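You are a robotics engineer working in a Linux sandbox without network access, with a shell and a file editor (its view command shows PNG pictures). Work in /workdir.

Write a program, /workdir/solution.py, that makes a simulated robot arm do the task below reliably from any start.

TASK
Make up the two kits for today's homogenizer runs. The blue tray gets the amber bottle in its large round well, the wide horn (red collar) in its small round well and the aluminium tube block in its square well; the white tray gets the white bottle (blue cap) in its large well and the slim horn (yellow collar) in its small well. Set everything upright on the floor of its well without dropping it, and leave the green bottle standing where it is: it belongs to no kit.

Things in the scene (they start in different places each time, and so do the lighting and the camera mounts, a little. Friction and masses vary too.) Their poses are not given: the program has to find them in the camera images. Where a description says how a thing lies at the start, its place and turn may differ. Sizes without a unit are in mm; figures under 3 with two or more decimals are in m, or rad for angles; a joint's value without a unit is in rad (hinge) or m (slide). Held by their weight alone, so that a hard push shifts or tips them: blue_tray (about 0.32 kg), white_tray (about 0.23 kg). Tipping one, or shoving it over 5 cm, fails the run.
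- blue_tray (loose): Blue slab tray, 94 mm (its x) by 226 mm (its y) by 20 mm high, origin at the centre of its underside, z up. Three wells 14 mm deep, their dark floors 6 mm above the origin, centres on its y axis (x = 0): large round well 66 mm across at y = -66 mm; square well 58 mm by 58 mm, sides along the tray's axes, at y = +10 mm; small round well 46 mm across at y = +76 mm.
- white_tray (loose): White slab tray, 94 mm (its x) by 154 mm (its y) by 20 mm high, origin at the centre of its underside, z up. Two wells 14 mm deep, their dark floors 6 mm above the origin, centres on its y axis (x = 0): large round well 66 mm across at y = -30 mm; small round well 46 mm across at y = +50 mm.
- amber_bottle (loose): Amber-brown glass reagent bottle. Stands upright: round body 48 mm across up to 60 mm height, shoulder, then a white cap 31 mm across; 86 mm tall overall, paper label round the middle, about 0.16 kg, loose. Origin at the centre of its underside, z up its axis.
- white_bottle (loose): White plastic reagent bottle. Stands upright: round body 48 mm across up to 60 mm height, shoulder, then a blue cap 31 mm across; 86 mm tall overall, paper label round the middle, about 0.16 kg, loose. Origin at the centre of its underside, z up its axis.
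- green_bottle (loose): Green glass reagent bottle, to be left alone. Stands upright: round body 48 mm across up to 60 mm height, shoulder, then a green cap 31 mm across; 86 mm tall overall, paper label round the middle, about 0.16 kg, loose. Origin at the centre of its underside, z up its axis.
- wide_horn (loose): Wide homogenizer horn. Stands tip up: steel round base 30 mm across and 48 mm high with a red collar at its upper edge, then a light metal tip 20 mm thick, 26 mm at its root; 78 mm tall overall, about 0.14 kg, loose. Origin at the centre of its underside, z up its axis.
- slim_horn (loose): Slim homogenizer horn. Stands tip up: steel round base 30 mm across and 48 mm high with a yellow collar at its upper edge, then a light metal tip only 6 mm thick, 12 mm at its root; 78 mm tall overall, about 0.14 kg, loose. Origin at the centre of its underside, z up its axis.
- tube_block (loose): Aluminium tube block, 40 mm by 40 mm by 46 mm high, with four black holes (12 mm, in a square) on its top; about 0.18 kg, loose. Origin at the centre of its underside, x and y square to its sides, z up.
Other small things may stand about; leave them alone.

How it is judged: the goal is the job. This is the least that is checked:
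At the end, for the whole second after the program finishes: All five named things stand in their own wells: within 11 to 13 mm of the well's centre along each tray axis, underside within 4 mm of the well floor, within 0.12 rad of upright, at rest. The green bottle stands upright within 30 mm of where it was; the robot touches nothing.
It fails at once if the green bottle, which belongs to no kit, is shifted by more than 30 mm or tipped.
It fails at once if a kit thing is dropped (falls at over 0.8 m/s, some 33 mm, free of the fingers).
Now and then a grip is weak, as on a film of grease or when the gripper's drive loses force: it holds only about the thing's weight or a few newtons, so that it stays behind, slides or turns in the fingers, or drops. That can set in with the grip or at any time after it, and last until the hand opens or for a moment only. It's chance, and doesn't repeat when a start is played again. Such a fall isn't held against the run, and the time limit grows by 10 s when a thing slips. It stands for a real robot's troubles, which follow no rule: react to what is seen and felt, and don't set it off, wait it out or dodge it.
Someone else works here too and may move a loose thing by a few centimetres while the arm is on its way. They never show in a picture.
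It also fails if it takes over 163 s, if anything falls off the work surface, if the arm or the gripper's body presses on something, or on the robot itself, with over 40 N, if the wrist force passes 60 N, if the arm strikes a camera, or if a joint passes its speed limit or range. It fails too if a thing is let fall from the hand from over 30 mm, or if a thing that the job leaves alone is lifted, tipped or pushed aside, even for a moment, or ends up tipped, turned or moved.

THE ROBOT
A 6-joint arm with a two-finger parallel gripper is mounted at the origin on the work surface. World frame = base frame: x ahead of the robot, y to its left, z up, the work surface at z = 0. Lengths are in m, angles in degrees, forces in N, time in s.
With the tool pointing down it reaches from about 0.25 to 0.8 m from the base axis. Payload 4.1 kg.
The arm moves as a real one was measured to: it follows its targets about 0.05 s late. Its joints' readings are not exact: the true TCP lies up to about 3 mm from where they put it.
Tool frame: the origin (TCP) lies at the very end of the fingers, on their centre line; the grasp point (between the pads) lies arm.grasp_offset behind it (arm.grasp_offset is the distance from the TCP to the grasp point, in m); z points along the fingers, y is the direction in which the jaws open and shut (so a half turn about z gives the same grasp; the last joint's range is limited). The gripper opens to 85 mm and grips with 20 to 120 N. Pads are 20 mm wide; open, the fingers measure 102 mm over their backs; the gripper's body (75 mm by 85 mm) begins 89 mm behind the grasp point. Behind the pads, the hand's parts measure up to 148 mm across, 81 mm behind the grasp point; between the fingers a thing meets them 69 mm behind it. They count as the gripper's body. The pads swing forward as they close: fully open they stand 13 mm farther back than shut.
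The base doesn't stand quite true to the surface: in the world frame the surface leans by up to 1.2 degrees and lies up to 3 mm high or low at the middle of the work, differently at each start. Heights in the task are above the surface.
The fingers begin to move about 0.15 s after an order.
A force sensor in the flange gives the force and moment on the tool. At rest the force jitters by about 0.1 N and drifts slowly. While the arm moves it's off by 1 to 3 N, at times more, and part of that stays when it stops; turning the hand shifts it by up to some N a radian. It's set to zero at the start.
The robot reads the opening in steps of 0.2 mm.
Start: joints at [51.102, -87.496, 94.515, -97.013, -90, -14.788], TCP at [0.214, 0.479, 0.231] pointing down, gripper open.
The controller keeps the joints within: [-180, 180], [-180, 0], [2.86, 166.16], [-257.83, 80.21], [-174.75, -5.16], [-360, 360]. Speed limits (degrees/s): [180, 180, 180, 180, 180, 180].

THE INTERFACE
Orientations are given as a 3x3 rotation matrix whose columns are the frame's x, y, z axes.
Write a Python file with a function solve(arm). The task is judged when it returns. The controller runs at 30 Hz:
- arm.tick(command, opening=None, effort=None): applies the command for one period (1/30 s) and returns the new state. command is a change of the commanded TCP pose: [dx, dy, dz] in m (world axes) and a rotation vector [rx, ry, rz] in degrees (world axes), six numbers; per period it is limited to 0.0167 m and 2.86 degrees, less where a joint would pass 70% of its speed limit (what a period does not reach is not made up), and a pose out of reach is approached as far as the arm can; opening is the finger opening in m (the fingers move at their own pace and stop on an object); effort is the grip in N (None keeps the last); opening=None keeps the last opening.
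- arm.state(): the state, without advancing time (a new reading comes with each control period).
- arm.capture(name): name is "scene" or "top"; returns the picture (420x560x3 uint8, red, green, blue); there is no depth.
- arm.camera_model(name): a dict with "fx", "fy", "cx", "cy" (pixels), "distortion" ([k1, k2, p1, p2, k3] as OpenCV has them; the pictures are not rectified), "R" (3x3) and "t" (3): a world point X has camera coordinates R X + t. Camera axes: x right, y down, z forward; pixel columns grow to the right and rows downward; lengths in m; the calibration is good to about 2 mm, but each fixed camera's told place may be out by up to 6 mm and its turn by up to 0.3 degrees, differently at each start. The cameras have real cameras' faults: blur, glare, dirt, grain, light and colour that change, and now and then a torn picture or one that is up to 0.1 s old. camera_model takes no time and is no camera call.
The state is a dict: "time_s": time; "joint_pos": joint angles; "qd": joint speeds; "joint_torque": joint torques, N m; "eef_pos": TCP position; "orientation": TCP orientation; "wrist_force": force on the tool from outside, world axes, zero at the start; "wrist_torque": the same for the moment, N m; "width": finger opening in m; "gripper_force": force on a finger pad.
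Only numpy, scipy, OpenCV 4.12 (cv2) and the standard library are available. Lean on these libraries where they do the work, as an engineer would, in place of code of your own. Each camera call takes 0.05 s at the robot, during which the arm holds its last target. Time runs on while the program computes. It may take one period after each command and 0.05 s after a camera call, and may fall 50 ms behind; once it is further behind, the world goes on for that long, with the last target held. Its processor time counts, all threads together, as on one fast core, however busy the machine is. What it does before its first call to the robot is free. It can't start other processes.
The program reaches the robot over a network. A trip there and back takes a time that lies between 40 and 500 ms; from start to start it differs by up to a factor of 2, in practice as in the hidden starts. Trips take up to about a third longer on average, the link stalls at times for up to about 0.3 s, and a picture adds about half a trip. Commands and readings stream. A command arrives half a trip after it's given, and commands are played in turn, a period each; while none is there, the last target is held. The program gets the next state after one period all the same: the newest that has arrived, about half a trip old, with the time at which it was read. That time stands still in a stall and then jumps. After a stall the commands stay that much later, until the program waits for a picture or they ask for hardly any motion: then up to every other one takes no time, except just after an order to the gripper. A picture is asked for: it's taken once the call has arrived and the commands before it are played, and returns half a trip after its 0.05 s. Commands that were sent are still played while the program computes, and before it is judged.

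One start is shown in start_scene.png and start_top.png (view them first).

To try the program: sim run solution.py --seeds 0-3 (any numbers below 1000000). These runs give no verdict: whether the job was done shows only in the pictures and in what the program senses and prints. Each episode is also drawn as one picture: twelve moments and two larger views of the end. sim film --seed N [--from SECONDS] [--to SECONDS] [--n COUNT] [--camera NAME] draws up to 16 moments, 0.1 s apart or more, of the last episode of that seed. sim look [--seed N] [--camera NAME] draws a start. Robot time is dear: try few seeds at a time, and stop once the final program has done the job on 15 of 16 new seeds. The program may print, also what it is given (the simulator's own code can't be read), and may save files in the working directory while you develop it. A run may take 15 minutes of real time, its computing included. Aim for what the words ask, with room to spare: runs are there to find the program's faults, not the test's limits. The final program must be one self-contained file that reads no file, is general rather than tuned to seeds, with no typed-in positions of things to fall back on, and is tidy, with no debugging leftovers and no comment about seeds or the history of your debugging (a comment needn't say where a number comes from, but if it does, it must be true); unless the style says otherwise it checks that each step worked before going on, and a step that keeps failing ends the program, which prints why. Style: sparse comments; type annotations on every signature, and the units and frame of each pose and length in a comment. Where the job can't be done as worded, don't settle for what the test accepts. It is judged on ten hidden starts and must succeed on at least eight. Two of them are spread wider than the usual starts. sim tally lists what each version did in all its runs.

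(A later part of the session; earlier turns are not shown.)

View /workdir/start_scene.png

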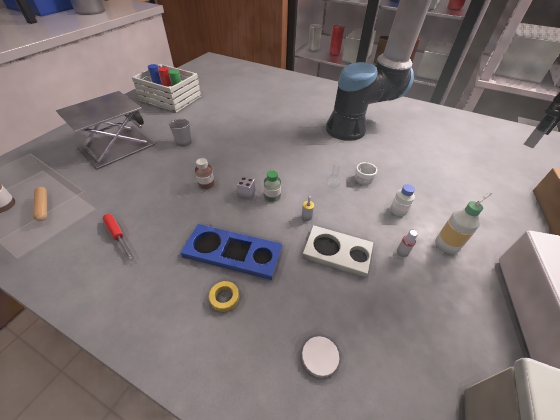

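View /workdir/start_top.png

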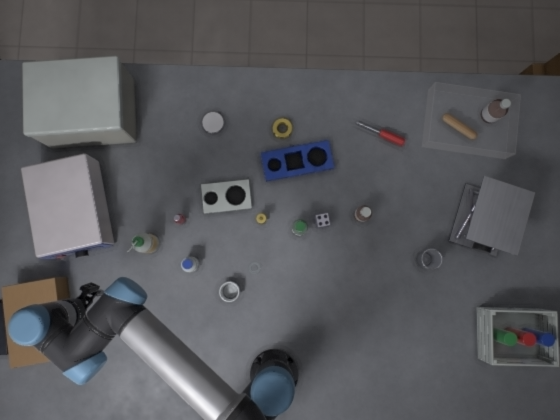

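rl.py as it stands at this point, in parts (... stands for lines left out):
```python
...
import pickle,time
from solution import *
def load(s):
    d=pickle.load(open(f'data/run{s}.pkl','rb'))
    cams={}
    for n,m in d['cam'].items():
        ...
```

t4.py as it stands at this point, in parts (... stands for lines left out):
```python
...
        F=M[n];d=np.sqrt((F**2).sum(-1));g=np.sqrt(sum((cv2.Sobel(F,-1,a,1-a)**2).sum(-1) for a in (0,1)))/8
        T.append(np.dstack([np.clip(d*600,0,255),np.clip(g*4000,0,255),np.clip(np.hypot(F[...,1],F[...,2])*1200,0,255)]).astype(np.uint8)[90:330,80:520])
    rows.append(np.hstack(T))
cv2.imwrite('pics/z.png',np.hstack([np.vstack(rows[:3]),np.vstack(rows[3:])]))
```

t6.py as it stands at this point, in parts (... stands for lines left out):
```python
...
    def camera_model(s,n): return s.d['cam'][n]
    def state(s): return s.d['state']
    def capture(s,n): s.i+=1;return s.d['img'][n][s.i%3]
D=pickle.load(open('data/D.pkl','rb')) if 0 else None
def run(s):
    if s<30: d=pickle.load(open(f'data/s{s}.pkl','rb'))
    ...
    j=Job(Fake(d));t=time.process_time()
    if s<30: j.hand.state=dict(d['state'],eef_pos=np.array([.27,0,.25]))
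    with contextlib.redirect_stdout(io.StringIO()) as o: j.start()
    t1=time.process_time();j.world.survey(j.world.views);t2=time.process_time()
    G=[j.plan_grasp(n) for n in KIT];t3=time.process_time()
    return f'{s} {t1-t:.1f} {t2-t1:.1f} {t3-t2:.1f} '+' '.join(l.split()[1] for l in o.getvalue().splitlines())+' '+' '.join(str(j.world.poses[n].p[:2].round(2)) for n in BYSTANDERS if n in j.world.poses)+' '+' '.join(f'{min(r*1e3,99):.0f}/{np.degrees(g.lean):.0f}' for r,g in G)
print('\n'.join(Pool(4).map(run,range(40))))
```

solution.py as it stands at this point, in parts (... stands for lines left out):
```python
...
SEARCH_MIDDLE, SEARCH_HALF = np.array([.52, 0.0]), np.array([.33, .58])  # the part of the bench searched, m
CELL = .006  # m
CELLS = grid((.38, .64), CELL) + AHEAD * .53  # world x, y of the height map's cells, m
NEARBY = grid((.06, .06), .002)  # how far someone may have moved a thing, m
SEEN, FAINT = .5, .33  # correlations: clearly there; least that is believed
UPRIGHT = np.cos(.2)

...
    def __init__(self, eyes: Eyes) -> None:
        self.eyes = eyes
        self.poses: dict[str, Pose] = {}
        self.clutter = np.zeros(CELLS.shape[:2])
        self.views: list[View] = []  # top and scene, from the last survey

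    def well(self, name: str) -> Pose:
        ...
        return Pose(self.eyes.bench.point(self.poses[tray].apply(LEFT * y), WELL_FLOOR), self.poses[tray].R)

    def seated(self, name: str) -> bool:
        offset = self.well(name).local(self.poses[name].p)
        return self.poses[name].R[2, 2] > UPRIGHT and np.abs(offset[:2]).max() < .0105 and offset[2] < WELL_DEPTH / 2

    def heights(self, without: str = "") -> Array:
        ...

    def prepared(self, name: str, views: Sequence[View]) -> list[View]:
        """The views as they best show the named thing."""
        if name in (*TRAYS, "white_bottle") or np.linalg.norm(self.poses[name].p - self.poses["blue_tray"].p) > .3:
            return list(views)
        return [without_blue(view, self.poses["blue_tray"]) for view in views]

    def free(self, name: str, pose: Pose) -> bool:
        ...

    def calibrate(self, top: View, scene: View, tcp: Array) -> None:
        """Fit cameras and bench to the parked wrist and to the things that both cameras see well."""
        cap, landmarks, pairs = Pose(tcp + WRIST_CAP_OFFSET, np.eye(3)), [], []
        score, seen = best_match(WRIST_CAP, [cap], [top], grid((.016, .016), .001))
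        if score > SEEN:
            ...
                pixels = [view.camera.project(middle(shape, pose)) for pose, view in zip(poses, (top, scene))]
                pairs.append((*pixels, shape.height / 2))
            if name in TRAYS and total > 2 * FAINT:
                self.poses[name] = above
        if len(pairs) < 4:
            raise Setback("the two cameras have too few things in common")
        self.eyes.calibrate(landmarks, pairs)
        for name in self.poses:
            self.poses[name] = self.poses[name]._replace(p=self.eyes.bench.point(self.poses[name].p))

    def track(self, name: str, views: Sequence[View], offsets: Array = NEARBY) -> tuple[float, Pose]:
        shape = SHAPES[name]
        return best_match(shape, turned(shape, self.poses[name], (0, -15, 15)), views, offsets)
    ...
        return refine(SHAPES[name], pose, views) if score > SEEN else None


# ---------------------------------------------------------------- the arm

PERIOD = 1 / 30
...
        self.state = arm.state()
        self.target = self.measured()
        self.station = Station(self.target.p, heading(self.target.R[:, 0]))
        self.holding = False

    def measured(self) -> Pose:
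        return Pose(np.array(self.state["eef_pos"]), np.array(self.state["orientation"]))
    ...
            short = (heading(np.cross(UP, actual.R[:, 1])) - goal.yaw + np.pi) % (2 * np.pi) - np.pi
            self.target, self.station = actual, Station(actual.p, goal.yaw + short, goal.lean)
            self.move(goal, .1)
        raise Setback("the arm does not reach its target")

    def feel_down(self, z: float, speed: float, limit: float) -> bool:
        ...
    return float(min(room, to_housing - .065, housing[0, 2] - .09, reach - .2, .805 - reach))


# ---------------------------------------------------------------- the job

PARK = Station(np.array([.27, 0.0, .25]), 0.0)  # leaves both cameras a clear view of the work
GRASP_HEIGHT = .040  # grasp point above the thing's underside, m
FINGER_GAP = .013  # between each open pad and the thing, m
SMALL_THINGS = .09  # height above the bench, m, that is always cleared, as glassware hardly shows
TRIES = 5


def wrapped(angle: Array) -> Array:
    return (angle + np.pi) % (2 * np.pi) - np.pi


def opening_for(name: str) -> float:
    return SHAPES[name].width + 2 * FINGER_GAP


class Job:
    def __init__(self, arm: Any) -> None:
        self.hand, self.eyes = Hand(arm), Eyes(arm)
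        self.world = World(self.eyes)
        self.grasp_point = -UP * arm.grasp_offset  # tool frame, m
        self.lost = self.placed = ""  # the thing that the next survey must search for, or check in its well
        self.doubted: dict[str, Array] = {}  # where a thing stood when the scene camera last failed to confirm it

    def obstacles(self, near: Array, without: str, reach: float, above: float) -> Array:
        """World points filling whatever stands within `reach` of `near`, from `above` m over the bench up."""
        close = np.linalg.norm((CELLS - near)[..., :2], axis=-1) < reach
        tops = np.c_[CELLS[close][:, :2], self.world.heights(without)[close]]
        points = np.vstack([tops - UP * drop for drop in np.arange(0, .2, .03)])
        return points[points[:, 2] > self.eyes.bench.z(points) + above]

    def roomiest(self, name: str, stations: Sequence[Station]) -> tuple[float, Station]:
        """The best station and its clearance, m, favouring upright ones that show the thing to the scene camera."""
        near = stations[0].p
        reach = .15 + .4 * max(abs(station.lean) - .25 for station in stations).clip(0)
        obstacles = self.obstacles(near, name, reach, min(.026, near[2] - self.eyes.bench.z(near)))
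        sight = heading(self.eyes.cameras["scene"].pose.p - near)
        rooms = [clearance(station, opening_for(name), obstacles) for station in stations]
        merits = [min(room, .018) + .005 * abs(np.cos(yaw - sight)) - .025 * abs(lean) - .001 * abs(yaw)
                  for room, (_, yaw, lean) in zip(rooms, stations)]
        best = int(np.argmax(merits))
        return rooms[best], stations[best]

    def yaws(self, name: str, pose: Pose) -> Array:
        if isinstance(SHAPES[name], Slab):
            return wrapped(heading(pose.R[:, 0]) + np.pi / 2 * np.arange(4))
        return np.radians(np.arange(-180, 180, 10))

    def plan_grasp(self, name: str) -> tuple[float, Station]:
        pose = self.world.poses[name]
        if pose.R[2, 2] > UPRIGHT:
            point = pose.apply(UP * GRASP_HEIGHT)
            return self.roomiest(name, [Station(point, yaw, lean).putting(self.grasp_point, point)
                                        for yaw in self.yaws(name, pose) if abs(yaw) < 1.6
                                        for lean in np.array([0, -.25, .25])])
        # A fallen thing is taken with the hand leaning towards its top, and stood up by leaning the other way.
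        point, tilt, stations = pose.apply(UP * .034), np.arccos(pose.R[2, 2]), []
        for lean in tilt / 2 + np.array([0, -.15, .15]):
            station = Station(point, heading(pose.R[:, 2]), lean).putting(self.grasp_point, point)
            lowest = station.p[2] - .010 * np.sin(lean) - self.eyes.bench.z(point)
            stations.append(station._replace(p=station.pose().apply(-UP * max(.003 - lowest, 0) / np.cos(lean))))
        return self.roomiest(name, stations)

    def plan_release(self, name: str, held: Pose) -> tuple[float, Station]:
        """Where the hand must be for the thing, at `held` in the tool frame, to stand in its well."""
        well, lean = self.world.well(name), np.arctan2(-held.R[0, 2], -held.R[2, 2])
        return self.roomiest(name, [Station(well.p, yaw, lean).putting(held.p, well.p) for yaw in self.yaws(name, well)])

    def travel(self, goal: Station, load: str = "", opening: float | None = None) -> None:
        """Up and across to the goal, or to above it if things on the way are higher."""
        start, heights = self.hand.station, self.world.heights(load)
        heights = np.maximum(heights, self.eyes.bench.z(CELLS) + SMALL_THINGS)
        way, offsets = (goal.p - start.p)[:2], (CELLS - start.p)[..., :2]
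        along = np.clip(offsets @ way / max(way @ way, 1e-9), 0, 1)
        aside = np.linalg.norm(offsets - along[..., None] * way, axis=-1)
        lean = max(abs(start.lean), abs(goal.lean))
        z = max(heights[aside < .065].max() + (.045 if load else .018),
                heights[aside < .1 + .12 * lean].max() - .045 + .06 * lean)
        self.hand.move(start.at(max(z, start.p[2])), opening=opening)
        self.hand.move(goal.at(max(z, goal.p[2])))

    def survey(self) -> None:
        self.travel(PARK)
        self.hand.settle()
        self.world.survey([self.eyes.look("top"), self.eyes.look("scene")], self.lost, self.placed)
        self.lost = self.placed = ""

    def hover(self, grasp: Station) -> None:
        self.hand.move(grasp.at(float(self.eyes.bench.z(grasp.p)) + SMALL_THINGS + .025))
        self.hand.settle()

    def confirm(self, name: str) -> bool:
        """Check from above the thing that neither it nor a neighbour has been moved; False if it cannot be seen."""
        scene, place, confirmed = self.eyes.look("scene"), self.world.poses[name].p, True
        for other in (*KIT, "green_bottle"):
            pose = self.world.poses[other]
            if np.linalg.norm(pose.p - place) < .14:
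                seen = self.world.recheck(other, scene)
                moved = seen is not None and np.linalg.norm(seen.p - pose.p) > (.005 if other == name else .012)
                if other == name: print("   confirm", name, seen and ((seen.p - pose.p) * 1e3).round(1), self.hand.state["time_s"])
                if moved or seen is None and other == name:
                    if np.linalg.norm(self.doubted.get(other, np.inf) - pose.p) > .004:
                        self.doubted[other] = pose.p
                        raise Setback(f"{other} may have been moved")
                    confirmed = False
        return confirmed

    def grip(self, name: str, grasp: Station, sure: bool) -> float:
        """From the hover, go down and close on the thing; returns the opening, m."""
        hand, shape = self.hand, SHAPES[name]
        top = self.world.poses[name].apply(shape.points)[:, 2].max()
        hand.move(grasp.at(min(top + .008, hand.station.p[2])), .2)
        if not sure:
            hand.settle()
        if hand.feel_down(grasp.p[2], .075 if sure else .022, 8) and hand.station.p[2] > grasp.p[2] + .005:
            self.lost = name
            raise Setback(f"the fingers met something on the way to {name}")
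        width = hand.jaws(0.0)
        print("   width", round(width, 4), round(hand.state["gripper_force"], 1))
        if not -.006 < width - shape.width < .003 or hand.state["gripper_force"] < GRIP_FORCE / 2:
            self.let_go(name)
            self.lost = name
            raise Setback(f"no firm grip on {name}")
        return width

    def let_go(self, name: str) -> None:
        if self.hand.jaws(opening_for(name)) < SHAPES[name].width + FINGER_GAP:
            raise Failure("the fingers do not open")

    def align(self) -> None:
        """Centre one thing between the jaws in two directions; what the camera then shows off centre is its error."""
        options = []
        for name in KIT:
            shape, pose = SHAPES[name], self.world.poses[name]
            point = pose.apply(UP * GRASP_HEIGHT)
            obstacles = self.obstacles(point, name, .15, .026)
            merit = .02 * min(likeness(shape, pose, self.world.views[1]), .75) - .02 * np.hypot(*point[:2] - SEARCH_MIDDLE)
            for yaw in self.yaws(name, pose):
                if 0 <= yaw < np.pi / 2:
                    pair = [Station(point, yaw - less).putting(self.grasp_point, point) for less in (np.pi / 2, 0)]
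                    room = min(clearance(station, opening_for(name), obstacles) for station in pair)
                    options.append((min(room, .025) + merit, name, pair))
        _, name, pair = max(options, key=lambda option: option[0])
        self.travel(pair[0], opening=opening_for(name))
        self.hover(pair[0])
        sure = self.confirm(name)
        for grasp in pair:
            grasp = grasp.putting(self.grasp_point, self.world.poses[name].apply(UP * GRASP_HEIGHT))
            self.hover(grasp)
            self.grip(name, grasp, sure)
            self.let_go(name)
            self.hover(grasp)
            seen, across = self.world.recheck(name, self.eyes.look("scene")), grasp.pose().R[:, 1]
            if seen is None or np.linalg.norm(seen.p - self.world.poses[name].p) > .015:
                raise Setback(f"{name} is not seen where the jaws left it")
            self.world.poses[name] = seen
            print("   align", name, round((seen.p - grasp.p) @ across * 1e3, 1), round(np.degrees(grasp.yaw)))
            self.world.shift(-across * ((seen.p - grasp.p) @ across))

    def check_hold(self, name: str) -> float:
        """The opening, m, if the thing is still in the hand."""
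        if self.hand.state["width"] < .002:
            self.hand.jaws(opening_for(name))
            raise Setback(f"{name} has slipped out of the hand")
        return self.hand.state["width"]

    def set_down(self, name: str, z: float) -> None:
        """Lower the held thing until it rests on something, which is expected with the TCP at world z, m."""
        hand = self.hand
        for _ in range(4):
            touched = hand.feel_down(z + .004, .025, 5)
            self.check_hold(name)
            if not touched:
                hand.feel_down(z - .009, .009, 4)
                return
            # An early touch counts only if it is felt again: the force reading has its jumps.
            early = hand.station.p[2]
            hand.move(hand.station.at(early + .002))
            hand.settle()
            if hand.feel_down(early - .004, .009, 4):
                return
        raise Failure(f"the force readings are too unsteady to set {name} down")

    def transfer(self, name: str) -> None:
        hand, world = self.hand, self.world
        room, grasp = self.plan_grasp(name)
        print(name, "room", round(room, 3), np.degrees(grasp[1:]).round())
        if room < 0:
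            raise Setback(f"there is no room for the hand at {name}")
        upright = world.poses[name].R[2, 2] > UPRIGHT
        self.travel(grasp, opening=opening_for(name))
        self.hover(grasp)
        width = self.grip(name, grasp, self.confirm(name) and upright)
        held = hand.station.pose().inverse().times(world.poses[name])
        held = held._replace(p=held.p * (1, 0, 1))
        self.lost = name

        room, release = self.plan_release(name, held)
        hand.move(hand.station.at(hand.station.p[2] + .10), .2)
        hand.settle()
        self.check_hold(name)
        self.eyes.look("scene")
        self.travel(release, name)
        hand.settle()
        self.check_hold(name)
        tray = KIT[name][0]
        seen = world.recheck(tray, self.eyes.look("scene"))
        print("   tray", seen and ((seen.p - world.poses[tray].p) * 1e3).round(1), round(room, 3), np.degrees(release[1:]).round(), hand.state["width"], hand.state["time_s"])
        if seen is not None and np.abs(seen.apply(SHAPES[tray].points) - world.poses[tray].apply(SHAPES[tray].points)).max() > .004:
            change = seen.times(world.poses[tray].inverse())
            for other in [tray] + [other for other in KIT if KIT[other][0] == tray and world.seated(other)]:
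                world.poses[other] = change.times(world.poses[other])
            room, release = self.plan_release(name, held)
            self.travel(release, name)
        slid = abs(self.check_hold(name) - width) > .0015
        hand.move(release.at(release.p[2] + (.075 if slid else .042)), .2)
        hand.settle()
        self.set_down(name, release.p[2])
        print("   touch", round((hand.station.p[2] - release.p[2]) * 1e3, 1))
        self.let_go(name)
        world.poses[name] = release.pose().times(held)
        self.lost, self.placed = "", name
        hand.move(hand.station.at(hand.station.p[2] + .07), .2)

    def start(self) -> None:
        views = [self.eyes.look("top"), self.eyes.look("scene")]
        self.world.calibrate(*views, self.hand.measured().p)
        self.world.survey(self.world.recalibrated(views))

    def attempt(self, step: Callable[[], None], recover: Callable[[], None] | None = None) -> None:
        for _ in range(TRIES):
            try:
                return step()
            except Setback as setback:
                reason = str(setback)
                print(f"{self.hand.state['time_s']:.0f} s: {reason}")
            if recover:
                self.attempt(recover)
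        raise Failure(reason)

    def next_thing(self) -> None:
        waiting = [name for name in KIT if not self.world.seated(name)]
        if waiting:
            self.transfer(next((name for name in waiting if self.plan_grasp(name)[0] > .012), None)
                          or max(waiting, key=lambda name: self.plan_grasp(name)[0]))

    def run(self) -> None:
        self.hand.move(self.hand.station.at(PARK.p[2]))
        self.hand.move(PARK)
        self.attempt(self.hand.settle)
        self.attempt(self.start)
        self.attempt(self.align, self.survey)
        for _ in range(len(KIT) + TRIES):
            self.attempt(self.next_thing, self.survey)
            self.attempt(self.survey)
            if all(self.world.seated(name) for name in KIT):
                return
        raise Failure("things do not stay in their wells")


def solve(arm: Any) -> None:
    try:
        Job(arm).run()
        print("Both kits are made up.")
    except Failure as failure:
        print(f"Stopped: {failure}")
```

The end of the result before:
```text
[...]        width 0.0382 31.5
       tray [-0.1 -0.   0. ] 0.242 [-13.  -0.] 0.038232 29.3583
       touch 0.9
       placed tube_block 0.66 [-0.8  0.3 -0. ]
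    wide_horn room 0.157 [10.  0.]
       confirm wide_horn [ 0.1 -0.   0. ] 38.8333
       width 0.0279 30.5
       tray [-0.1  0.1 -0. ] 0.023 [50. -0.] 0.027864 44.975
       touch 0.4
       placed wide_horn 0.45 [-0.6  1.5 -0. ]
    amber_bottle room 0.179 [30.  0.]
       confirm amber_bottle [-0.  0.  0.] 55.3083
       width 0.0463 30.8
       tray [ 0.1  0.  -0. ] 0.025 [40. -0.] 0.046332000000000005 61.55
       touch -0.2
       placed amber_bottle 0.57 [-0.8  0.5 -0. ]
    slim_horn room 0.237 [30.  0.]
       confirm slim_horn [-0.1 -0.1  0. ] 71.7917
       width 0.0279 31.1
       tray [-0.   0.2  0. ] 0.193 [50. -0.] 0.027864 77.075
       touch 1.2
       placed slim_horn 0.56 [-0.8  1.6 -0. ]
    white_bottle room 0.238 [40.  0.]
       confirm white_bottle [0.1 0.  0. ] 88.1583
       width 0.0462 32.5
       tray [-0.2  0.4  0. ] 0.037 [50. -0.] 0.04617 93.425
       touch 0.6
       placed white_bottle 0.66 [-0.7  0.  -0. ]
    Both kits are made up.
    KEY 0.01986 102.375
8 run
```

```bash
cd /workdir; cat > ends.py <<'E'
from rl import *
import sys
T=[]
for s in map(int,sys.argv[1:]):
    d=pickle.load(open(f'data/run{s}.pkl','rb'));row=[]
    for n in('scene','top'):
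        im=cv2.imdecode([l for l in d['looks'] if l[0]==n][-1][2],1);im=np.clip(im*(120/np.median(im)),0,255).astype(np.uint8);m=d['cam'][n]
        cam=Camera(np.array([[m['fx'],0,m['cx']],[0,m['fy'],m['cy']],[0,0,1]]),m['distortion'],Pose(*d['cal'][n]),1)
        for t in TRAYS:
            w=(120,80) if n=='scene' else (90,60)
            row.append(cv2.resize(cv2.getRectSubPix(im,w,tuple(cam.project(d['poses'][t][0]+UP*.03)))[...,::-1],(240,160),interpolation=cv2.INTER_CUBIC))
    r=np.hstack(row);cv2.putText(r,str(s),(3,18),0,.6,(0,255,255),2);T.append(r)
if len(T)%2:T.append(T[0]*0)
cv2.imwrite('pics/z.png',np.vstack([np.hstack(T[i:i+2]) for i in range(0,len(T),2)]))
E
python3 ends.py 4 5 6 7 8 9 10 11; cat > t11.py <<'E'
from rl import *
from multiprocessing import Pool
def run(s):
    d,L,b=load(s);P={n:Pose(*p) for n,p in d['poses'].items()};tops=[i for i,l in enumerate(L) if l[0]=='top'];o=f'{s} '
    for i in (tops[0],tops[-1]):
        V=[L[i+k][2] for k in(0,1)];U=[without_blue(v,P['blue_tray']) for v in V]
        o+=' '.join('%.2f'%best_match(SHAPES[n],[P[n]],V if n=='white_bottle' else U,grid((.01,.01),.002))[0] for n in KIT)+' | '
    V=U
    for n in KIT:
        if n=='white_bottle': V=[L[i+k][2] for k in(0,1)]
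        o+='%.2f '%best_match(SHAPES[n],[nudge(SHAPES[n],P[n],np.r_[0,0,.007,.33*np.cos(a),.33*np.sin(a),0]) for a in np.arange(6)*np.pi/3],V,grid((.012,.012),.002))[0]
    return o
print('\n'.join(Pool(4).map(run,range(4,12))))
E
python3 t11.py
```

View /workdir/pics/z.png

```text
4 0.18 0.24 0.17 0.20 0.04 | 0.68 0.56 0.57 0.64 0.58 | 0.49 0.45 0.42 0.63 0.59 
5 0.20 0.24 0.17 0.11 0.02 | 0.67 0.60 0.63 0.67 0.62 | 0.47 0.36 0.45 0.67 0.60 
6 0.18 0.24 0.14 0.12 0.05 | 0.70 0.51 0.57 0.64 0.65 | 0.53 0.41 0.42 0.67 0.62 
7 0.18 0.24 0.14 0.18 0.04 | 0.65 0.62 0.67 0.72 0.69 | 0.48 0.40 0.48 0.68 0.65 
8 0.17 0.26 0.17 0.16 0.04 | 0.73 0.57 0.66 0.54 0.47 | 0.55 0.38 0.48 0.53 0.43 
9 0.14 0.29 0.15 0.07 0.07 | 0.66 0.52 0.56 0.62 0.63 | 0.47 0.34 0.39 0.62 0.66 
10 0.18 0.24 0.19 0.16 0.04 | 0.66 0.53 0.58 0.67 0.65 | 0.50 0.39 0.41 0.67 0.66 
11 0.18 0.24 0.19 0.14 0.09 | 0.69 0.47 0.56 0.61 0.66 | 0.48 0.39 0.41 0.62 0.68
```

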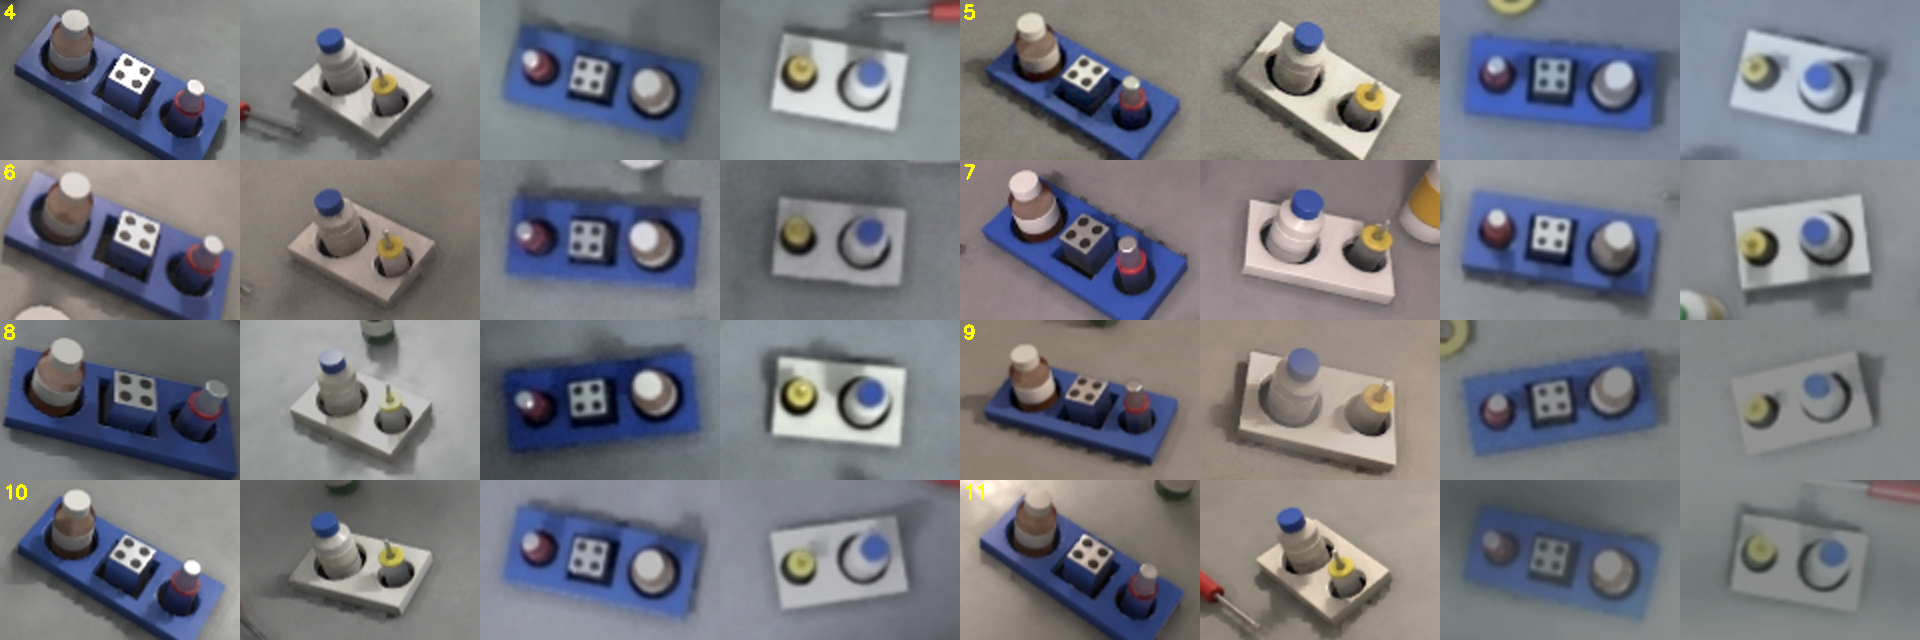

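```bash
cd /workdir; cp solution.py v2.py; python3 - <<'E'
s=open('solution.py').read()
def rep(a,b):
    global s
    assert s.count(a)==1,a
    s=s.replace(a,b)
def between(a,b,new):
    global s
    i=s.index(a);j=s.index(b,i);s=s[:i]+new+s[j:]
rep("SEEN, FAINT = .5, .33 ","SEEN, FAINT = .5, .36 ")
rep("NEARBY = grid((.06, .06), .002)  # how far someone may have moved a thing, m\n","CLOSE, NEARBY = grid((.012, .012), .002), grid((.06, .06), .002)  # searched round a thing left alone; one moved, m\n")
rep('''        if name in (*TRAYS, "white_bottle") or np.linalg.norm(self.poses[name].p - self.poses["blue_tray"].p) > .3:
            return list(views)
        return [without_blue''','''        if name not in KIT or name == "white_bottle":
            return list(views)
        return [without_blue''')
between("    def track(self","# ---------------------------------------------------------------- the arm",'''    def track(self, name: str, views: Sequence[View], offsets: Array) -> Pose:
        shape = SHAPES[name]
        return best_match(shape, turned(shape, self.poses[name], (0, -15, 15)), views, offsets)[1]

    def evidence(self, name: str, pose: Pose, views: Sequence[View]) -> float:
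        """Correlation in both views, the scene's counting only as far as nearer things do not hide the thing."""
        shape, (top, scene) = SHAPES[name], views
        eye = scene.camera.pose.p
        nearer = {other: known for other, known in self.poses.items() if other not in (name, *TRAYS)
                  and np.linalg.norm(known.p - eye) < np.linalg.norm(pose.p - eye)}
        uv = scene.camera.project(pose.apply(shape.points)).astype(np.float32)[None]
        shown = 1 - cv2.remap(silhouettes(nearer, scene, 0).astype(np.float32), uv, None, cv2.INTER_NEAREST).mean()
        return float(likeness(shape, pose, top) + shown * likeness(shape, pose, scene)) / (1 + shown)

    def accept(self, name: str, poses: Sequence[Pose], views: Sequence[View], least: float = FAINT) -> bool:
        """Record the best of the poses, fitted finely, if the views bear it out."""
        scores = [self.evidence(name, pose, views) for pose in poses]
        if max(scores, default=0) < least:
            return False
        shape, pose = SHAPES[name], poses[int(np.argmax(scores))]
        twists = np.r_[SLIDE, SPIN] if isinstance(shape, Slab) or pose.R[2, 2] < UPRIGHT else SLIDE
        self.poses[name] = refine(shape, pose, views if likeness(shape, pose, views[1]) > FAINT else views[:1], twists)
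        self.scores[name] = max(scores)
        return True

    def discover(self, views: Sequence[View]) -> None:
        """Search the whole bench for everything but the trays, which calibrating has found."""
        for name in (*BYSTANDERS, "green_bottle", *sorted(KIT, key=lambda name: -SHAPES[name].height)):
            shape, bench = SHAPES[name], self.eyes.bench
            guesses = candidates(shape, standing(name), views, bench, (3, 5))
            if name in KIT:
                guesses += candidates(shape, standing(name), views[:1], bench, (2, 4))
            if not self.accept(name, [pose for pose in guesses if self.free(name, pose)], views):
                if name not in BYSTANDERS:
                    raise Setback(f"{name} is not to be seen")

    def follow_tray(self, tray: str, views: Sequence[View], least: float = 0.0) -> bool:
        """Update a tray, and what is seated in it, if a corner has moved by over `least` m."""
        shape, old = SHAPES[tray], self.poses[tray]
        new = refine(shape, self.track(tray, views, NEARBY), views)
        if likeness(shape, new, *views) < FAINT or np.abs(new.apply(shape.base) - old.apply(shape.base)).max() < least:
            return False
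        for name in [name for name in KIT if KIT[name][0] == tray and self.seated(name)]:
            self.poses[name] = new.times(old.inverse()).times(self.poses[name])
        self.poses[tray] = new
        return True

    def support(self, at: Array) -> float:
        """Height above the bench, m, on which an upright thing at this place stands."""
        if any(np.abs(self.well(name).local(at)[:2]).max() < .011 for name in KIT):
            return WELL_FLOOR
        on_tray = any((np.abs(self.poses[tray].local(at)) < SHAPES[tray].points.max(0))[:2].all() for tray in TRAYS)
        return WELL_FLOOR + WELL_DEPTH if on_tray else 0.0

    def find_lost(self, name: str, views: Sequence[View]) -> bool:
        """Look for a thing that may have fallen: where it was, or where something like it has newly appeared."""
        shape, bench = SHAPES[name], self.eyes.bench
        before, found = self.prepared(name, self.views), [self.track(name, views, CLOSE)]
        guesses = candidates(shape, standing(name), views, bench, (3, 5))
        guesses += candidates(shape, lying(name), views[:1], bench, (1, 2))
        for guess in guesses:
            if self.free(name, guess) and likeness(shape, guess, *before) < likeness(shape, guess, *views) - .1:
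                starts = [pose.shifted(UP * z) for pose in turned(shape, guess, (0, -12, 12, 180)) for z in (0, .012)]
                found.append(best_match(shape, starts, views, CLOSE)[1])
        pose = max(found, key=lambda pose: self.evidence(name, pose, views))
        for _ in range(2):
            pose = refine(shape, pose, views, np.r_[SLIDE, RISE, TILT, SPIN])
        # Standing or lying flat is far likelier than leaning on something, so those need less evidence.
        at, axis = middle(shape, pose), pose.R[:, 2]
        if axis[2] > .7:
            plain = Pose(bench.point(at, self.support(at)), turn(UP, heading(pose.R[:, 0])))
        else:
            R = turn(UP, heading(axis)) @ turn(LEFT, np.pi / 2)
            plain = Pose(bench.point(at, shape.width / 2) - R[:, 2] * shape.height / 2, R)
        plain = best_match(shape, [plain], views, CLOSE)[1]
        return (self.accept(name, [plain], views, max(FAINT, self.evidence(name, pose, views) - .07))
                or self.accept(name, [pose], views))

    def survey(self, views: Sequence[View], lost: set[str]) -> None:
        """Bring every pose up to date from the top and scene views, searching widely for the lost things."""
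        for tray in TRAYS:
            if not self.follow_tray(tray, views):
                raise Setback(f"{tray} is not to be seen")
        for name in [name for name in self.poses if name not in (*TRAYS, *lost)]:
            shown, seated = self.prepared(name, views), name in KIT and self.seated(name)
            least = FAINT if seated else max(FAINT, .85 * self.scores[name])
            if not (self.accept(name, [self.track(name, shown, CLOSE)], shown, least)
                    or not seated and self.accept(name, [self.track(name, shown, NEARBY)], shown)) and name in KIT:
                lost = lost | {name}
        for name in sorted(lost):
            if not self.find_lost(name, self.prepared(name, views)):
                raise Setback(f"{name} is no longer to be seen")
        self.clutter = clutter_heights(*views, self.poses, self.eyes.bench)
        self.views = list(views)

    def recheck(self, name: str, scene: View) -> Pose | None:
        """The thing's pose by the scene camera alone, or None if that does not show it clearly."""
        shape, views = SHAPES[name], self.prepared(name, [scene])
        pose = self.track(name, views, NEARBY)
        return refine(shape, pose, views) if likeness(shape, pose, *views) > .45 else None

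    def spare_spot(self, name: str) -> Array:
        """A point on the bench, near the thing and in easy reach, with free space all round."""
        bare = self.heights(name) < self.eyes.bench.z(CELLS) + .005
        merit = np.minimum(ndimage.distance_transform_edt(bare) * CELL, .12)
        merit -= .05 * np.linalg.norm(CELLS - self.poses[name].p, axis=-1)
        merit[(np.abs(np.linalg.norm(CELLS, axis=-1) - .56) > .09) | (np.abs(CELLS[..., 1]) > .35)] = -1
        return self.eyes.bench.point(CELLS.reshape(-1, 3)[merit.argmax()])


''')
rep("        self.clutter = np.zeros(CELLS.shape[:2])\n","        self.scores: dict[str, float] = {}  # how well each thing matched when last seen\n        self.clutter = np.zeros(CELLS.shape[:2])\n")
rep('''        if len(pairs) < 4:
            raise Setback("the two cameras have too few things in common")
        self.eyes.calibrate(landmarks, pairs)
        for name in self.poses:
            self.poses[name] = self.poses[name]._replace(p=self.eyes.bench.point(self.poses[name].p))
''','''        if len(pairs) < 4 or len(trays) < len(TRAYS):
            raise Setback("the two cameras have too few things in common")
        self.eyes.calibrate(landmarks, pairs)
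        self.poses = {name: pose._replace(p=self.eyes.bench.point(pose.p)) for name, pose in trays.items()}
''')
rep("                self.poses[name] = above\n","                trays[name] = above\n")
rep("cap, landmarks, pairs = Pose(tcp + WRIST_CAP_OFFSET, np.eye(3)), [], []","cap, landmarks, pairs, trays = Pose(tcp + WRIST_CAP_OFFSET, np.eye(3)), [], [], {}")
rep('''        for name in [name for name in KIT if KIT[name][0] == tray and self.seated(name)]:''','''        for name in [name for name in KIT if KIT[name][0] == tray and self.seated(name)]:''')
rep("        self.holding = False\n","")
rep('raise Setback("the arm does not reach its target")','raise Failure("the arm does not reach its target")')
i=s.index("# ---------------------------------------------------------------- the job")
s=s[:i]+'''# ---------------------------------------------------------------- the job

PARK = Station(np.array([.27, 0.0, .25]), 0.0)  # leaves both cameras a clear view of the work
GRASP_HEIGHT = .040  # grasp point above the thing's underside, m
SMALL_THINGS = .09  # height above the bench, m, that is always cleared, as glassware hardly shows
TIGHT = .005  # clearance, m, below which another way is sought
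TRIES = 5


def wrapped(angle: Array) -> Array:
    return (angle + np.pi) % (2 * np.pi) - np.pi


def yaws(name: str, pose: Pose) -> Array:
    """The turns of the hand that suit the thing standing at `pose`."""
    if isinstance(SHAPES[name], Slab):
        return wrapped(heading(pose.R[:, 0]) + np.pi / 2 * np.arange(4))
    return np.radians(np.arange(-180, 180, 10))


class Plan(NamedTuple):
    room: float  # clearance, m
    station: Station


class Job:
    def __init__(self, arm: Any) -> None:
        self.hand, self.eyes = Hand(arm), Eyes(arm)
        self.world = World(self.eyes)
        self.grasp_point = -UP * arm.grasp_offset  # tool frame, m
        self.finger_gap = .016  # between each open pad and the thing, m; less once the cameras are aligned
        self.lost: set[str] = set()  # things that the next survey must search for
        self.doubted: dict[str, Array] = {}  # where a thing stood when the scene camera last failed to confirm it

    def opening(self, name: str) -> float:
        return SHAPES[name].width + 2 * self.finger_gap

    def obstacles(self, name: str, near: Array, reach: float) -> Array:
        """World points filling whatever else stands within `reach` m of a TCP at `near` and could meet the hand."""
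        close = np.linalg.norm((CELLS - near)[..., :2], axis=-1) < reach
        tops = np.c_[CELLS[close][:, :2], self.world.heights(name)[close]]
        points = np.vstack([tops - UP * drop for drop in np.arange(0, .2, .03)])
        low = near[2] - self.eyes.bench.z(near) < .015
        return points[points[:, 2] > self.eyes.bench.z(points) + (.01 if low else .026)]

    def roomiest(self, name: str, stations: Sequence[Station]) -> Plan:
        """The best of the stations, favouring upright ones that show the thing to the scene camera."""
        near = stations[0].p
        obstacles = self.obstacles(name, near, .45 if max(abs(station.lean) for station in stations) > .3 else .15)
        sight = heading(self.eyes.cameras["scene"].pose.p - near)
        plans = [Plan(clearance(station, self.opening(name), obstacles), station) for station in stations]
        return max(plans, key=lambda plan: min(plan.room, .02) + .005 * abs(np.cos(plan.station.yaw - sight))
                   - .025 * abs(plan.station.lean) - .001 * abs(plan.station.yaw))

    def plan_grasp(self, name: str, pose: Pose, righting: bool = True) -> Plan:
        """A fallen thing is taken, for righting, with the hand leaning towards its top; else from straight above."""
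        if pose.R[2, 2] > UPRIGHT:
            point = pose.apply(UP * GRASP_HEIGHT)
            return self.roomiest(name, [Station(point, yaw, lean).putting(self.grasp_point, point)
                                        for yaw in yaws(name, pose) if abs(yaw) < 1.6 for lean in (0, -.25, .25)])
        point, stations = pose.apply(UP * .032), []
        for lean in np.arccos(pose.R[2, 2]) / 2 + np.array([0, -.12, .12]) if righting else [0.0]:
            station = Station(point, heading(pose.R[:, 2]), lean).putting(self.grasp_point, point)
            fingertips = station.p[2] - .010 * np.sin(lean) - self.eyes.bench.z(point)
            stations.append(station._replace(p=station.pose().apply(-UP * max(.004 - fingertips, 0) / np.cos(lean))))
        return self.roomiest(name, stations)

    def plan_standing(self, name: str, held: Pose, place: Pose) -> Plan:
        """Where the hand must be for the thing, at `held` in the tool frame, to stand on the place."""
        lean = np.arctan2(-held.R[0, 2], -held.R[2, 2])
        return self.roomiest(name, [Station(place.p, yaw, lean).putting(held.p, place.p) for yaw in yaws(name, place)])

    def plan_aside(self, name: str, held: Pose, righting: bool) -> Station:
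        """Where to put a fallen thing that cannot go straight to its well: upright, or lying more handily."""
        spot = self.world.spare_spot(name)
        if righting:
            return max(self.plan_standing(name, held, Pose(spot, turn(UP, yaw))) for yaw in (0, .5, 1)).station
        lean = np.arctan2(-held.R[0, 2], -held.R[2, 2]) + np.pi / 2
        pose = max((pose.shifted(spot) for pose in lying(name)), key=lambda pose: self.plan_grasp(name, pose).room)
        return Station(spot, heading(pose.R[:, 2]), lean).putting(held.p, pose.p)

    def travel(self, goal: Station, load: str = "", opening: float | None = None) -> None:
        """Up and across to the goal, or to above it if things on the way are higher."""
        start = self.hand.station
        heights = np.maximum(self.world.heights(load), self.eyes.bench.z(CELLS) + SMALL_THINGS)
        way, offsets = (goal.p - start.p)[:2], (CELLS - start.p)[..., :2]
        along = np.clip(offsets @ way / max(way @ way, 1e-9), 0, 1)
        aside = np.linalg.norm(offsets - along[..., None] * way, axis=-1)
        lean = max(abs(start.lean), abs(goal.lean))
        z = max(heights[aside < .065].max() + (.05 if load else .018),
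                heights[aside < .1 + .12 * lean].max() - .045 + .06 * lean)
        self.hand.move(start.at(max(z, start.p[2])), .25 if load else .38, opening)
        self.hand.move(goal.at(max(z, goal.p[2])))

    def survey(self) -> None:
        self.travel(PARK)
        self.hand.settle()
        self.world.survey([self.eyes.look("top"), self.eyes.look("scene")], self.lost)
        self.lost = set()

    def hover(self, grasp: Station) -> None:
        self.hand.move(grasp.at(float(self.eyes.bench.z(grasp.p)) + SMALL_THINGS + .025))
        self.hand.settle()

    def confirm(self, name: str) -> bool:
        """From the hover, check that neither the thing nor a neighbour was moved; False if that cannot be told."""
        scene, place, confirmed = self.eyes.look("scene"), self.world.poses[name].p, True
        for other in (*KIT, "green_bottle"):
            pose = self.world.poses[other]
            if np.linalg.norm(pose.p - place) < .14:
                seen = self.world.recheck(other, scene)
                moved = seen is not None and np.linalg.norm(seen.p - pose.p) > (.004 if other == name else .012)
                if moved or seen is None and other == name:
                    if np.linalg.norm(self.doubted.get(other, np.inf) - pose.p) > .003:
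                        self.doubted[other] = pose.p
                        raise Setback(f"{other} may have been moved")
                    confirmed = False
        return confirmed

    def grip(self, name: str, grasp: Station, sure: bool) -> float:
        """From the hover, go down and close on the thing; returns the opening, m."""
        hand, shape = self.hand, SHAPES[name]
        top = self.world.poses[name].apply(shape.points)[:, 2].max()
        hand.move(grasp.at(min(top + .012, hand.station.p[2])), .2)
        if not sure:
            hand.settle()
        if hand.feel_down(grasp.p[2], .075 if sure else .022, 8):
            if hand.station.p[2] > grasp.p[2] + .006:
                self.lost.add(name)
                raise Setback(f"the fingers met something on the way to {name}")
            hand.move(hand.station.at(hand.station.p[2] + .003))
        width = hand.jaws(0.0)
        if not -.006 < width - shape.width < .003 or hand.state["gripper_force"] < GRIP_FORCE / 2:
            self.let_go(name)
            self.lost.add(name)
            raise Setback(f"no firm grip on {name}")
        return width

    def let_go(self, name: str) -> None:
        if all(self.hand.jaws(self.opening(name)) < self.opening(name) - .005 for _ in range(3)):
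            raise Failure("the fingers do not open")

    def align(self) -> None:
        """Centre one thing between the jaws in two directions; what the camera then shows off centre is its error."""
        world, options = self.world, []
        between_trays = np.mean([world.poses[tray].p for tray in TRAYS], 0)
        for name in [name for name in KIT if world.poses[name].R[2, 2] > UPRIGHT]:
            shape, pose = SHAPES[name], world.poses[name]
            point = pose.apply(UP * GRASP_HEIGHT)
            obstacles = self.obstacles(name, point, .15)
            merit = .05 * min(likeness(shape, pose, world.views[1]), .7) - .03 * np.linalg.norm(pose.p - between_trays)
            for yaw in yaws(name, pose):
                if 0 <= yaw < np.pi / 2:
                    pair = [Station(point, yaw - less).putting(self.grasp_point, point) for less in (np.pi / 2, 0)]
                    room = min(clearance(station, self.opening(name), obstacles) for station in pair)
                    options.append((min(room, .022) + merit, name, pair))
        _, name, pair = max(options, key=lambda option: option[0])
        self.travel(pair[0], opening=self.opening(name))
        self.hover(pair[0])
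        sure = self.confirm(name)
        for grasp in pair:
            grasp = grasp.putting(self.grasp_point, world.poses[name].apply(UP * GRASP_HEIGHT))
            self.hover(grasp)
            self.grip(name, grasp, sure)
            self.let_go(name)
            self.hover(grasp)
            seen, across = world.recheck(name, self.eyes.look("scene")), grasp.pose().R[:, 1]
            if seen is None or np.linalg.norm(seen.p - world.poses[name].p) > self.finger_gap:
                raise Setback(f"{name} is not seen where the jaws left it")
            world.poses[name] = seen
            world.shift(-across * ((seen.p - grasp.p) @ across))
        self.finger_gap = .011

    def check_hold(self, name: str) -> float:
        """The opening, m, if the thing is still in the hand."""
        if self.hand.state["width"] < .002:
            self.let_go(name)
            raise Setback(f"{name} has slipped out of the hand")
        return self.hand.state["width"]

    def touch_down(self, name: str, z: float) -> float:
        """Lower the held thing until it rests, as expected with the TCP at world z; returns how much higher, m."""
        hand = self.hand
        for _ in range(TRIES):
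            early = hand.feel_down(z + .005, .025, 5)
            self.check_hold(name)
            if early:
                # An early touch counts only if it is felt again: the force reading has its jumps.
                hand.move(hand.station.at(hand.station.p[2] + .002))
                hand.settle()
            if hand.feel_down(hand.station.p[2] - .006 if early else z - .01, .009, 4) or not early:
                return hand.station.p[2] - z
        raise Failure(f"the force readings are too unsteady to set {name} down")

    def seat(self, name: str, release: Station) -> None:
        """A thing that stops high has either slid in the fingers or met the rim: feel about for a way further down."""
        hand = self.hand
        if self.touch_down(name, release.p[2]) < WELL_DEPTH - .005:
            return
        stop = hand.station
        for offset in (AHEAD, LEFT, -AHEAD, -LEFT, np.zeros(3)):
            hand.move(hand.station.at(stop.p[2] + .003))
            hand.move(stop._replace(p=stop.p + offset * .006 + UP * .003))
            hand.settle()
            if not hand.feel_down(stop.p[2] - .006, .014, 5):
                self.touch_down(name, stop.p[2] - WELL_DEPTH)
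                return

    def transfer(self, name: str) -> None:
        hand, world, tray = self.hand, self.world, KIT[name][0]
        pose = world.poses[name]
        upright, righting = pose.R[2, 2] > UPRIGHT, True
        room, grasp = self.plan_grasp(name, pose)
        if room < TIGHT and pose.R[2, 2] < .7 and self.plan_grasp(name, pose, False).room > room:
            (room, grasp), righting = self.plan_grasp(name, pose, False), False
        if room < -.01:
            raise Setback(f"there is no room for the hand at {name}")
        self.travel(grasp, opening=self.opening(name))
        self.hover(grasp)
        width = self.grip(name, grasp, self.confirm(name) and upright and room > TIGHT)
        held = hand.station.pose().inverse().times(pose)
        held = held._replace(p=held.p * (1, 0, 1))
        self.lost.add(name)

        room, release = self.plan_standing(name, held, world.well(name))
        to_well = upright or righting and room > TIGHT
        if not to_well:
            release = self.plan_aside(name, held, righting)
        self.travel(release, name)
        hand.settle()
        self.check_hold(name)
        if to_well and world.follow_tray(tray, [self.eyes.look("scene")], .004):
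            release = self.plan_standing(name, held, world.well(name)).station
            self.travel(release, name)
        slid = abs(self.check_hold(name) - width) > .0015
        hand.move(release.at(release.p[2] + (.075 if slid else .042)), .2)
        hand.settle()
        if to_well:
            self.seat(name, release)
        else:
            self.touch_down(name, release.p[2])
        self.let_go(name)
        world.poses[name] = Pose(hand.station.at(release.p[2]).pose().apply(held.p), release.pose().R @ held.R)
        if to_well:
            self.lost.remove(name)
        hand.move(hand.station.at(hand.station.p[2] + .07), .2)

    def start(self) -> None:
        views = [self.eyes.look("top"), self.eyes.look("scene")]
        self.world.calibrate(*views, self.hand.measured().p)
        views = self.world.recalibrated(views)
        self.world.discover(views)
        self.world.survey(views, set())

    def attempt(self, step: Callable[[], None], recover: Callable[[], None] | None = None) -> None:
        for _ in range(TRIES):
            try:
                return step()
            except Setback as setback:
                reason = str(setback)
                print(f"{self.hand.state['time_s']:.0f} s: {reason}")
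            if recover:
                self.attempt(recover)
        raise Failure(reason)

    def next_thing(self) -> None:
        """Move the first waiting thing that is easy to get at, or else the least hemmed in."""
        rooms = {name: min(self.plan_grasp(name, self.world.poses[name]).room, .012)
                 for name in KIT if not self.world.seated(name)}
        if rooms:
            self.transfer(max(rooms, key=rooms.get))

    def run(self) -> None:
        self.hand.move(self.hand.station.at(PARK.p[2]))
        self.hand.move(PARK)
        self.hand.settle()
        self.attempt(self.start)
        self.attempt(self.align, self.survey)
        for _ in range(len(KIT) + TRIES):
            self.attempt(self.next_thing, self.survey)
            self.attempt(self.survey)
            if all(self.world.seated(name) for name in KIT):
                return
        raise Failure("things do not stay in their wells")


def solve(arm: Any) -> None:
    try:
        Job(arm).run()
        print("Both kits are made up.")
    except Failure as failure:
        print(f"Stopped: {failure}")
'''
rep("return max(self.plan_standing(name, held, Pose(spot, turn(UP, yaw))) for yaw in (0, .5, 1)).station","plans = [self.plan_standing(name, held, Pose(spot, turn(UP, yaw))) for yaw in (0, .5, 1)]\n            return max(plans, key=lambda plan: plan.room).station")
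rep("        offset = self.well(name).local(self.poses[name].p)\n","        offset = self.well(name).local(self.poses[name].p)\n")
open('solution.py','w').write(s)
E
cat > trace.py <<'E'

def _wrap(cls,fn,after):
    f=getattr(cls,fn)
    def g(self,*a,**k):
        r=f(self,*a,**k);after(self,r,*a,**k);return r
    setattr(cls,fn,g)
_T=lambda j:'%.1f'%j.hand.state['time_s']
_wrap(Job,'grip',lambda j,r,n,g,sure:print('  grip',n,_T(j),round(r*1e3,1),np.degrees(g[1:]).round(),'' if sure else 'UNSURE'))
_wrap(Job,'touch_down',lambda j,r,n,z:print('  touch',_T(j),round(r*1e3,1),round(j.hand.state['width']*1e3,1),np.degrees(j.hand.station[1:]).round()))
_wrap(World,'shift',lambda w,r,o:print('  shift',(o*1e3).round(1)))
_wrap(World,'find_lost',lambda w,r,n,v:print('  lost',n,r,round(w.scores[n],2),w.poses[n].p.round(3),w.poses[n].R[:,2].round(2)))
_wrap(Job,'run',lambda j,r:print('  END',' '.join(f'{j.world.scores[n]:.2f}{(j.world.well(n).local(j.world.poses[n].p)[:2]*1e3).round(1)}' for n in KIT)))
E
sed -i "s/j.world.survey(j.world.views)/j.world.survey(j.world.views,set())/; s/j.plan_grasp(n)/j.plan_grasp(n,j.world.poses[n])/; s/' '.join(l.split()\[1\] for l in o.getvalue().splitlines())/' '.join('%.2f'%v for v in j.world.scores.values())+' err %.1f'%(max(np.linalg.norm(j.world.poses[n].p-OLD[s if s<30 else s-26][n]) for n in KIT)*1e3)/" t6.py
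sed -i "s/^D=pickle.*/OLD=pickle.load(open('data\/old.pkl','rb'))/" t6.py
python3 - <<'E'
import pickle,sys,v1
sys.modules['solution']=v1
D=pickle.load(open('data/D.pkl','rb'));pickle.dump([{n:p.p for n,p in d[3].items()} for d in D],open('data/old.pkl','wb'))
E
python3 t6.py
```

```text
0 6.2 0.4 0.0 0.65 0.49 0.77 0.84 0.86 0.78 0.88 0.81 err 0.1 [0.44 0.46] [ 0.33 -0.45] 99/0 37/0 40/0 34/0 99/0
1 6.0 0.4 0.1 0.77 0.55 0.78 0.75 0.88 0.79 0.88 0.86 err 0.4 [0.42 0.43] [ 0.33 -0.47] 99/0 26/0 39/0 66/0 55/0
2 5.9 0.4 0.0 0.63 0.54 0.72 0.81 0.86 0.68 0.91 0.83 err 0.3 [0.43 0.43] [ 0.38 -0.47] 69/0 28/0 36/0 71/0 68/0
3 6.0 0.3 0.0 0.71 0.71 0.73 0.85 0.83 0.76 0.93 0.79 err 0.5 [0.44 0.42] [ 0.36 -0.45] 40/0 99/0 39/0 74/0 28/0
4 5.7 0.4 0.0 0.75 0.54 0.73 0.77 0.82 0.82 0.83 0.83 err 0.4 [0.46 0.45] [ 0.36 -0.48] 27/0 78/0 32/0 22/0 69/0
5 5.8 0.3 0.0 0.66 0.63 0.78 0.78 0.85 0.76 0.80 0.78 err 0.2 [0.47 0.42] [ 0.33 -0.44] 99/0 24/0 50/0 24/-14 31/0
6 6.1 0.4 0.0 0.72 0.61 0.64 0.79 0.87 0.79 0.89 0.82 err 0.1 [0.39 0.46] [ 0.39 -0.46] 88/0 99/0 36/0 54/0 90/0
7 6.2 0.4 0.1 0.73 0.69 0.88 0.85 0.85 0.80 0.92 0.84 err 0.4 [0.4  0.42] [ 0.37 -0.45] 55/0 99/0 21/0 20/0 63/0
8 6.0 0.4 0.0 0.79 0.66 0.71 0.82 0.74 0.82 0.91 0.76 err 1.3 [0.38 0.45] [ 0.41 -0.48] 29/0 99/0 27/0 56/0 21/0
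9 6.2 0.3 0.1 0.65 0.47 0.62 0.78 0.83 0.75 0.80 0.71 err 0.7 [0.46 0.47] [ 0.29 -0.52] 23/0 39/0 48/0 21/0 47/0
10 5.8 0.4 0.0 0.72 0.56 0.83 0.86 0.89 0.77 0.89 0.79 err 0.3 [0.37 0.42] [ 0.39 -0.46] 29/-14 19/0 66/0 26/0 21/0
11 5.9 0.3 0.0 0.75 0.51 0.81 0.64 0.86 0.75 0.87 0.83 err 0.4 [0.43 0.46] [ 0.32 -0.51] 32/0 83/0 99/0 99/0 99/0
12 5.9 0.3 0.0 0.78 0.59 0.83 0.80 0.83 0.64 0.88 0.82 err 0.6 [0.38 0.42] [ 0.36 -0.52] 64/0 50/0 56/0 25/0 99/0
13 5.9 0.4 0.1 0.61 0.58 0.84 0.85 0.78 0.72 0.92 0.84 err 0.2 [0.45 0.43] [ 0.41 -0.47] 65/0 21/0 99/0 57/0 34/-14
14 5.6 0.3 0.0 0.74 0.61 0.86 0.82 0.85 0.79 0.91 0.78 err 0.1 [0.44 0.47] [ 0.31 -0.47] 27/0 99/0 39/0 17/0 36/0
15 6.2 0.4 0.0 0.75 0.54 0.75 0.79 0.87 0.74 0.90 0.81 err 0.5 [0.37 0.44] [ 0.36 -0.48] 41/0 78/0 22/0 38/0 21/0
16 6.0 0.3 0.0 0.75 0.64 0.75 0.83 0.87 0.79 0.90 0.77 err 0.2 [0.44 0.45] [ 0.36 -0.5 ] 48/0 48/0 40/0 41/0 37/0
17 6.1 0.4 0.0 0.71 0.63 0.87 0.77 0.88 0.80 0.91 0.81 err 0.3 [0.43 0.42] [ 0.35 -0.47] 31/0 99/0 70/0 21/0 21/0
18 6.0 0.3 0.0 0.75 0.57 0.69 0.60 0.86 0.79 0.84 0.71 err 0.4 [0.42 0.44] [ 0.36 -0.45] 26/0 41/0 41/0 36/0 99/0
19 5.8 0.3 0.1 0.77 0.68 0.73 0.80 0.85 0.78 0.91 0.80 err 0.3 [0.33 0.44] [ 0.35 -0.52] 99/0 25/0 53/0 22/0 32/0
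20 5.7 0.3 0.0 0.78 0.62 0.75 0.76 0.87 0.79 0.88 0.82 err 0.4 [0.43 0.42] [ 0.4  -0.49] 99/0 23/0 22/0 21/0 21/0
21 6.1 0.3 0.0 0.71 0.66 0.84 0.83 0.88 0.73 0.92 0.81 err 0.2 [0.38 0.42] [ 0.34 -0.48] 26/0 83/0 45/0 20/0 22/0
22 5.9 0.3 0.0 0.73 0.56 0.87 0.85 0.85 0.77 0.86 0.82 err 0.4 [0.45 0.43] [ 0.34 -0.5 ] 76/0 25/0 26/0 23/-14 68/0
23 5.8 0.3 0.0 0.76 0.57 0.86 0.87 0.88 0.79 0.92 0.77 err 0.2 [0.41 0.43] [ 0.37 -0.5 ] 47/0 87/0 95/0 39/0 71/0
24 5.8 0.3 0.1 0.65 0.47 0.83 0.85 0.82 0.76 0.86 0.73 err 0.2 [0.44 0.42] [ 0.35 -0.52] 99/0 20/0 99/0 22/0 20/-14
25 5.7 0.3 0.0 0.76 0.56 0.82 0.82 0.84 0.72 0.89 0.75 err 0.8 [0.43 0.42] [ 0.32 -0.47] 30/0 25/0 49/0 24/0 85/0
26 6.0 0.3 0.0 0.76 0.65 0.71 0.77 0.87 0.76 0.88 0.82 err 0.4 [0.42 0.43] [ 0.33 -0.47] 55/0 84/0 87/0 23/0 64/0
27 6.0 0.3 0.0 0.74 0.57 0.83 0.82 0.79 0.81 0.89 0.84 err 0.2 [0.41 0.46] [ 0.37 -0.46] 57/0 27/0 20/0 78/0 19/0
28 5.9 0.3 0.0 0.77 0.52 0.77 0.83 0.82 0.75 0.90 0.82 err 0.4 [0.44 0.46] [ 0.33 -0.47] 47/0 27/0 55/0 20/0 53/0
29 6.1 0.3 0.0 0.72 0.57 0.82 0.85 0.82 0.79 0.91 0.76 err 0.4 [0.44 0.4 ] [ 0.35 -0.47] 45/0 64/0 94/0 85/0 24/0
30 5.9 0.4 0.0 0.75 0.54 0.77 0.77 0.82 0.83 0.84 0.84 err 4.9 [0.46 0.45] [ 0.37 -0.48] 29/0 78/0 31/0 22/0 67/0
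31 5.9 0.4 0.1 0.65 0.49 0.80 0.79 0.85 0.74 0.81 0.79 err 2.1 [0.47 0.42] [ 0.33 -0.44] 99/0 25/0 46/0 24/-14 29/0
32 5.8 0.3 0.0 0.74 0.60 0.60 0.79 0.86 0.76 0.89 0.81 err 4.5 [0.39 0.46] [ 0.39 -0.46] 85/0 99/0 37/0 53/0 88/0
33 6.2 0.4 0.1 0.75 0.68 0.89 0.86 0.84 0.79 0.92 0.83 err 1.0 [0.41 0.42] [ 0.37 -0.45] 53/0 99/0 21/0 20/0 63/0
34 6.0 0.4 0.0 0.81 0.66 0.70 0.81 0.73 0.82 0.91 0.75 err 5.1 [0.38 0.45] [ 0.41 -0.48] 30/0 99/0 24/0 56/0 23/0
35 6.0 0.3 0.1 0.66 0.42 0.63 0.83 0.82 0.75 0.81 0.72 err 1.0 [0.46 0.47] [ 0.29 -0.52] 24/0 38/0 48/0 22/0 46/0
36 5.9 0.4 0.0 0.70 0.48 0.86 0.85 0.86 0.78 0.89 0.77 err 3.8 [0.37 0.42] [ 0.39 -0.46] 29/-14 27/0 65/0 21/0 20/0
37 5.8 0.3 0.0 0.79 0.53 0.83 0.72 0.86 0.71 0.86 0.88 err 4.8 [0.42 0.46] [ 0.32 -0.51] 33/0 84/0 99/0 99/0 99/0
38 5.6 0.3 0.0 0.78 0.59 0.83 0.80 0.83 0.64 0.89 0.83 err 0.9 [0.38 0.42] [ 0.36 -0.52] 64/0 49/0 57/0 25/0 99/0
39 6.1 0.4 0.1 0.62 0.57 0.84 0.85 0.77 0.72 0.92 0.85 err 4.1 [0.45 0.42] [ 0.41 -0.47] 64/0 23/0 99/0 54/0 33/-14
```

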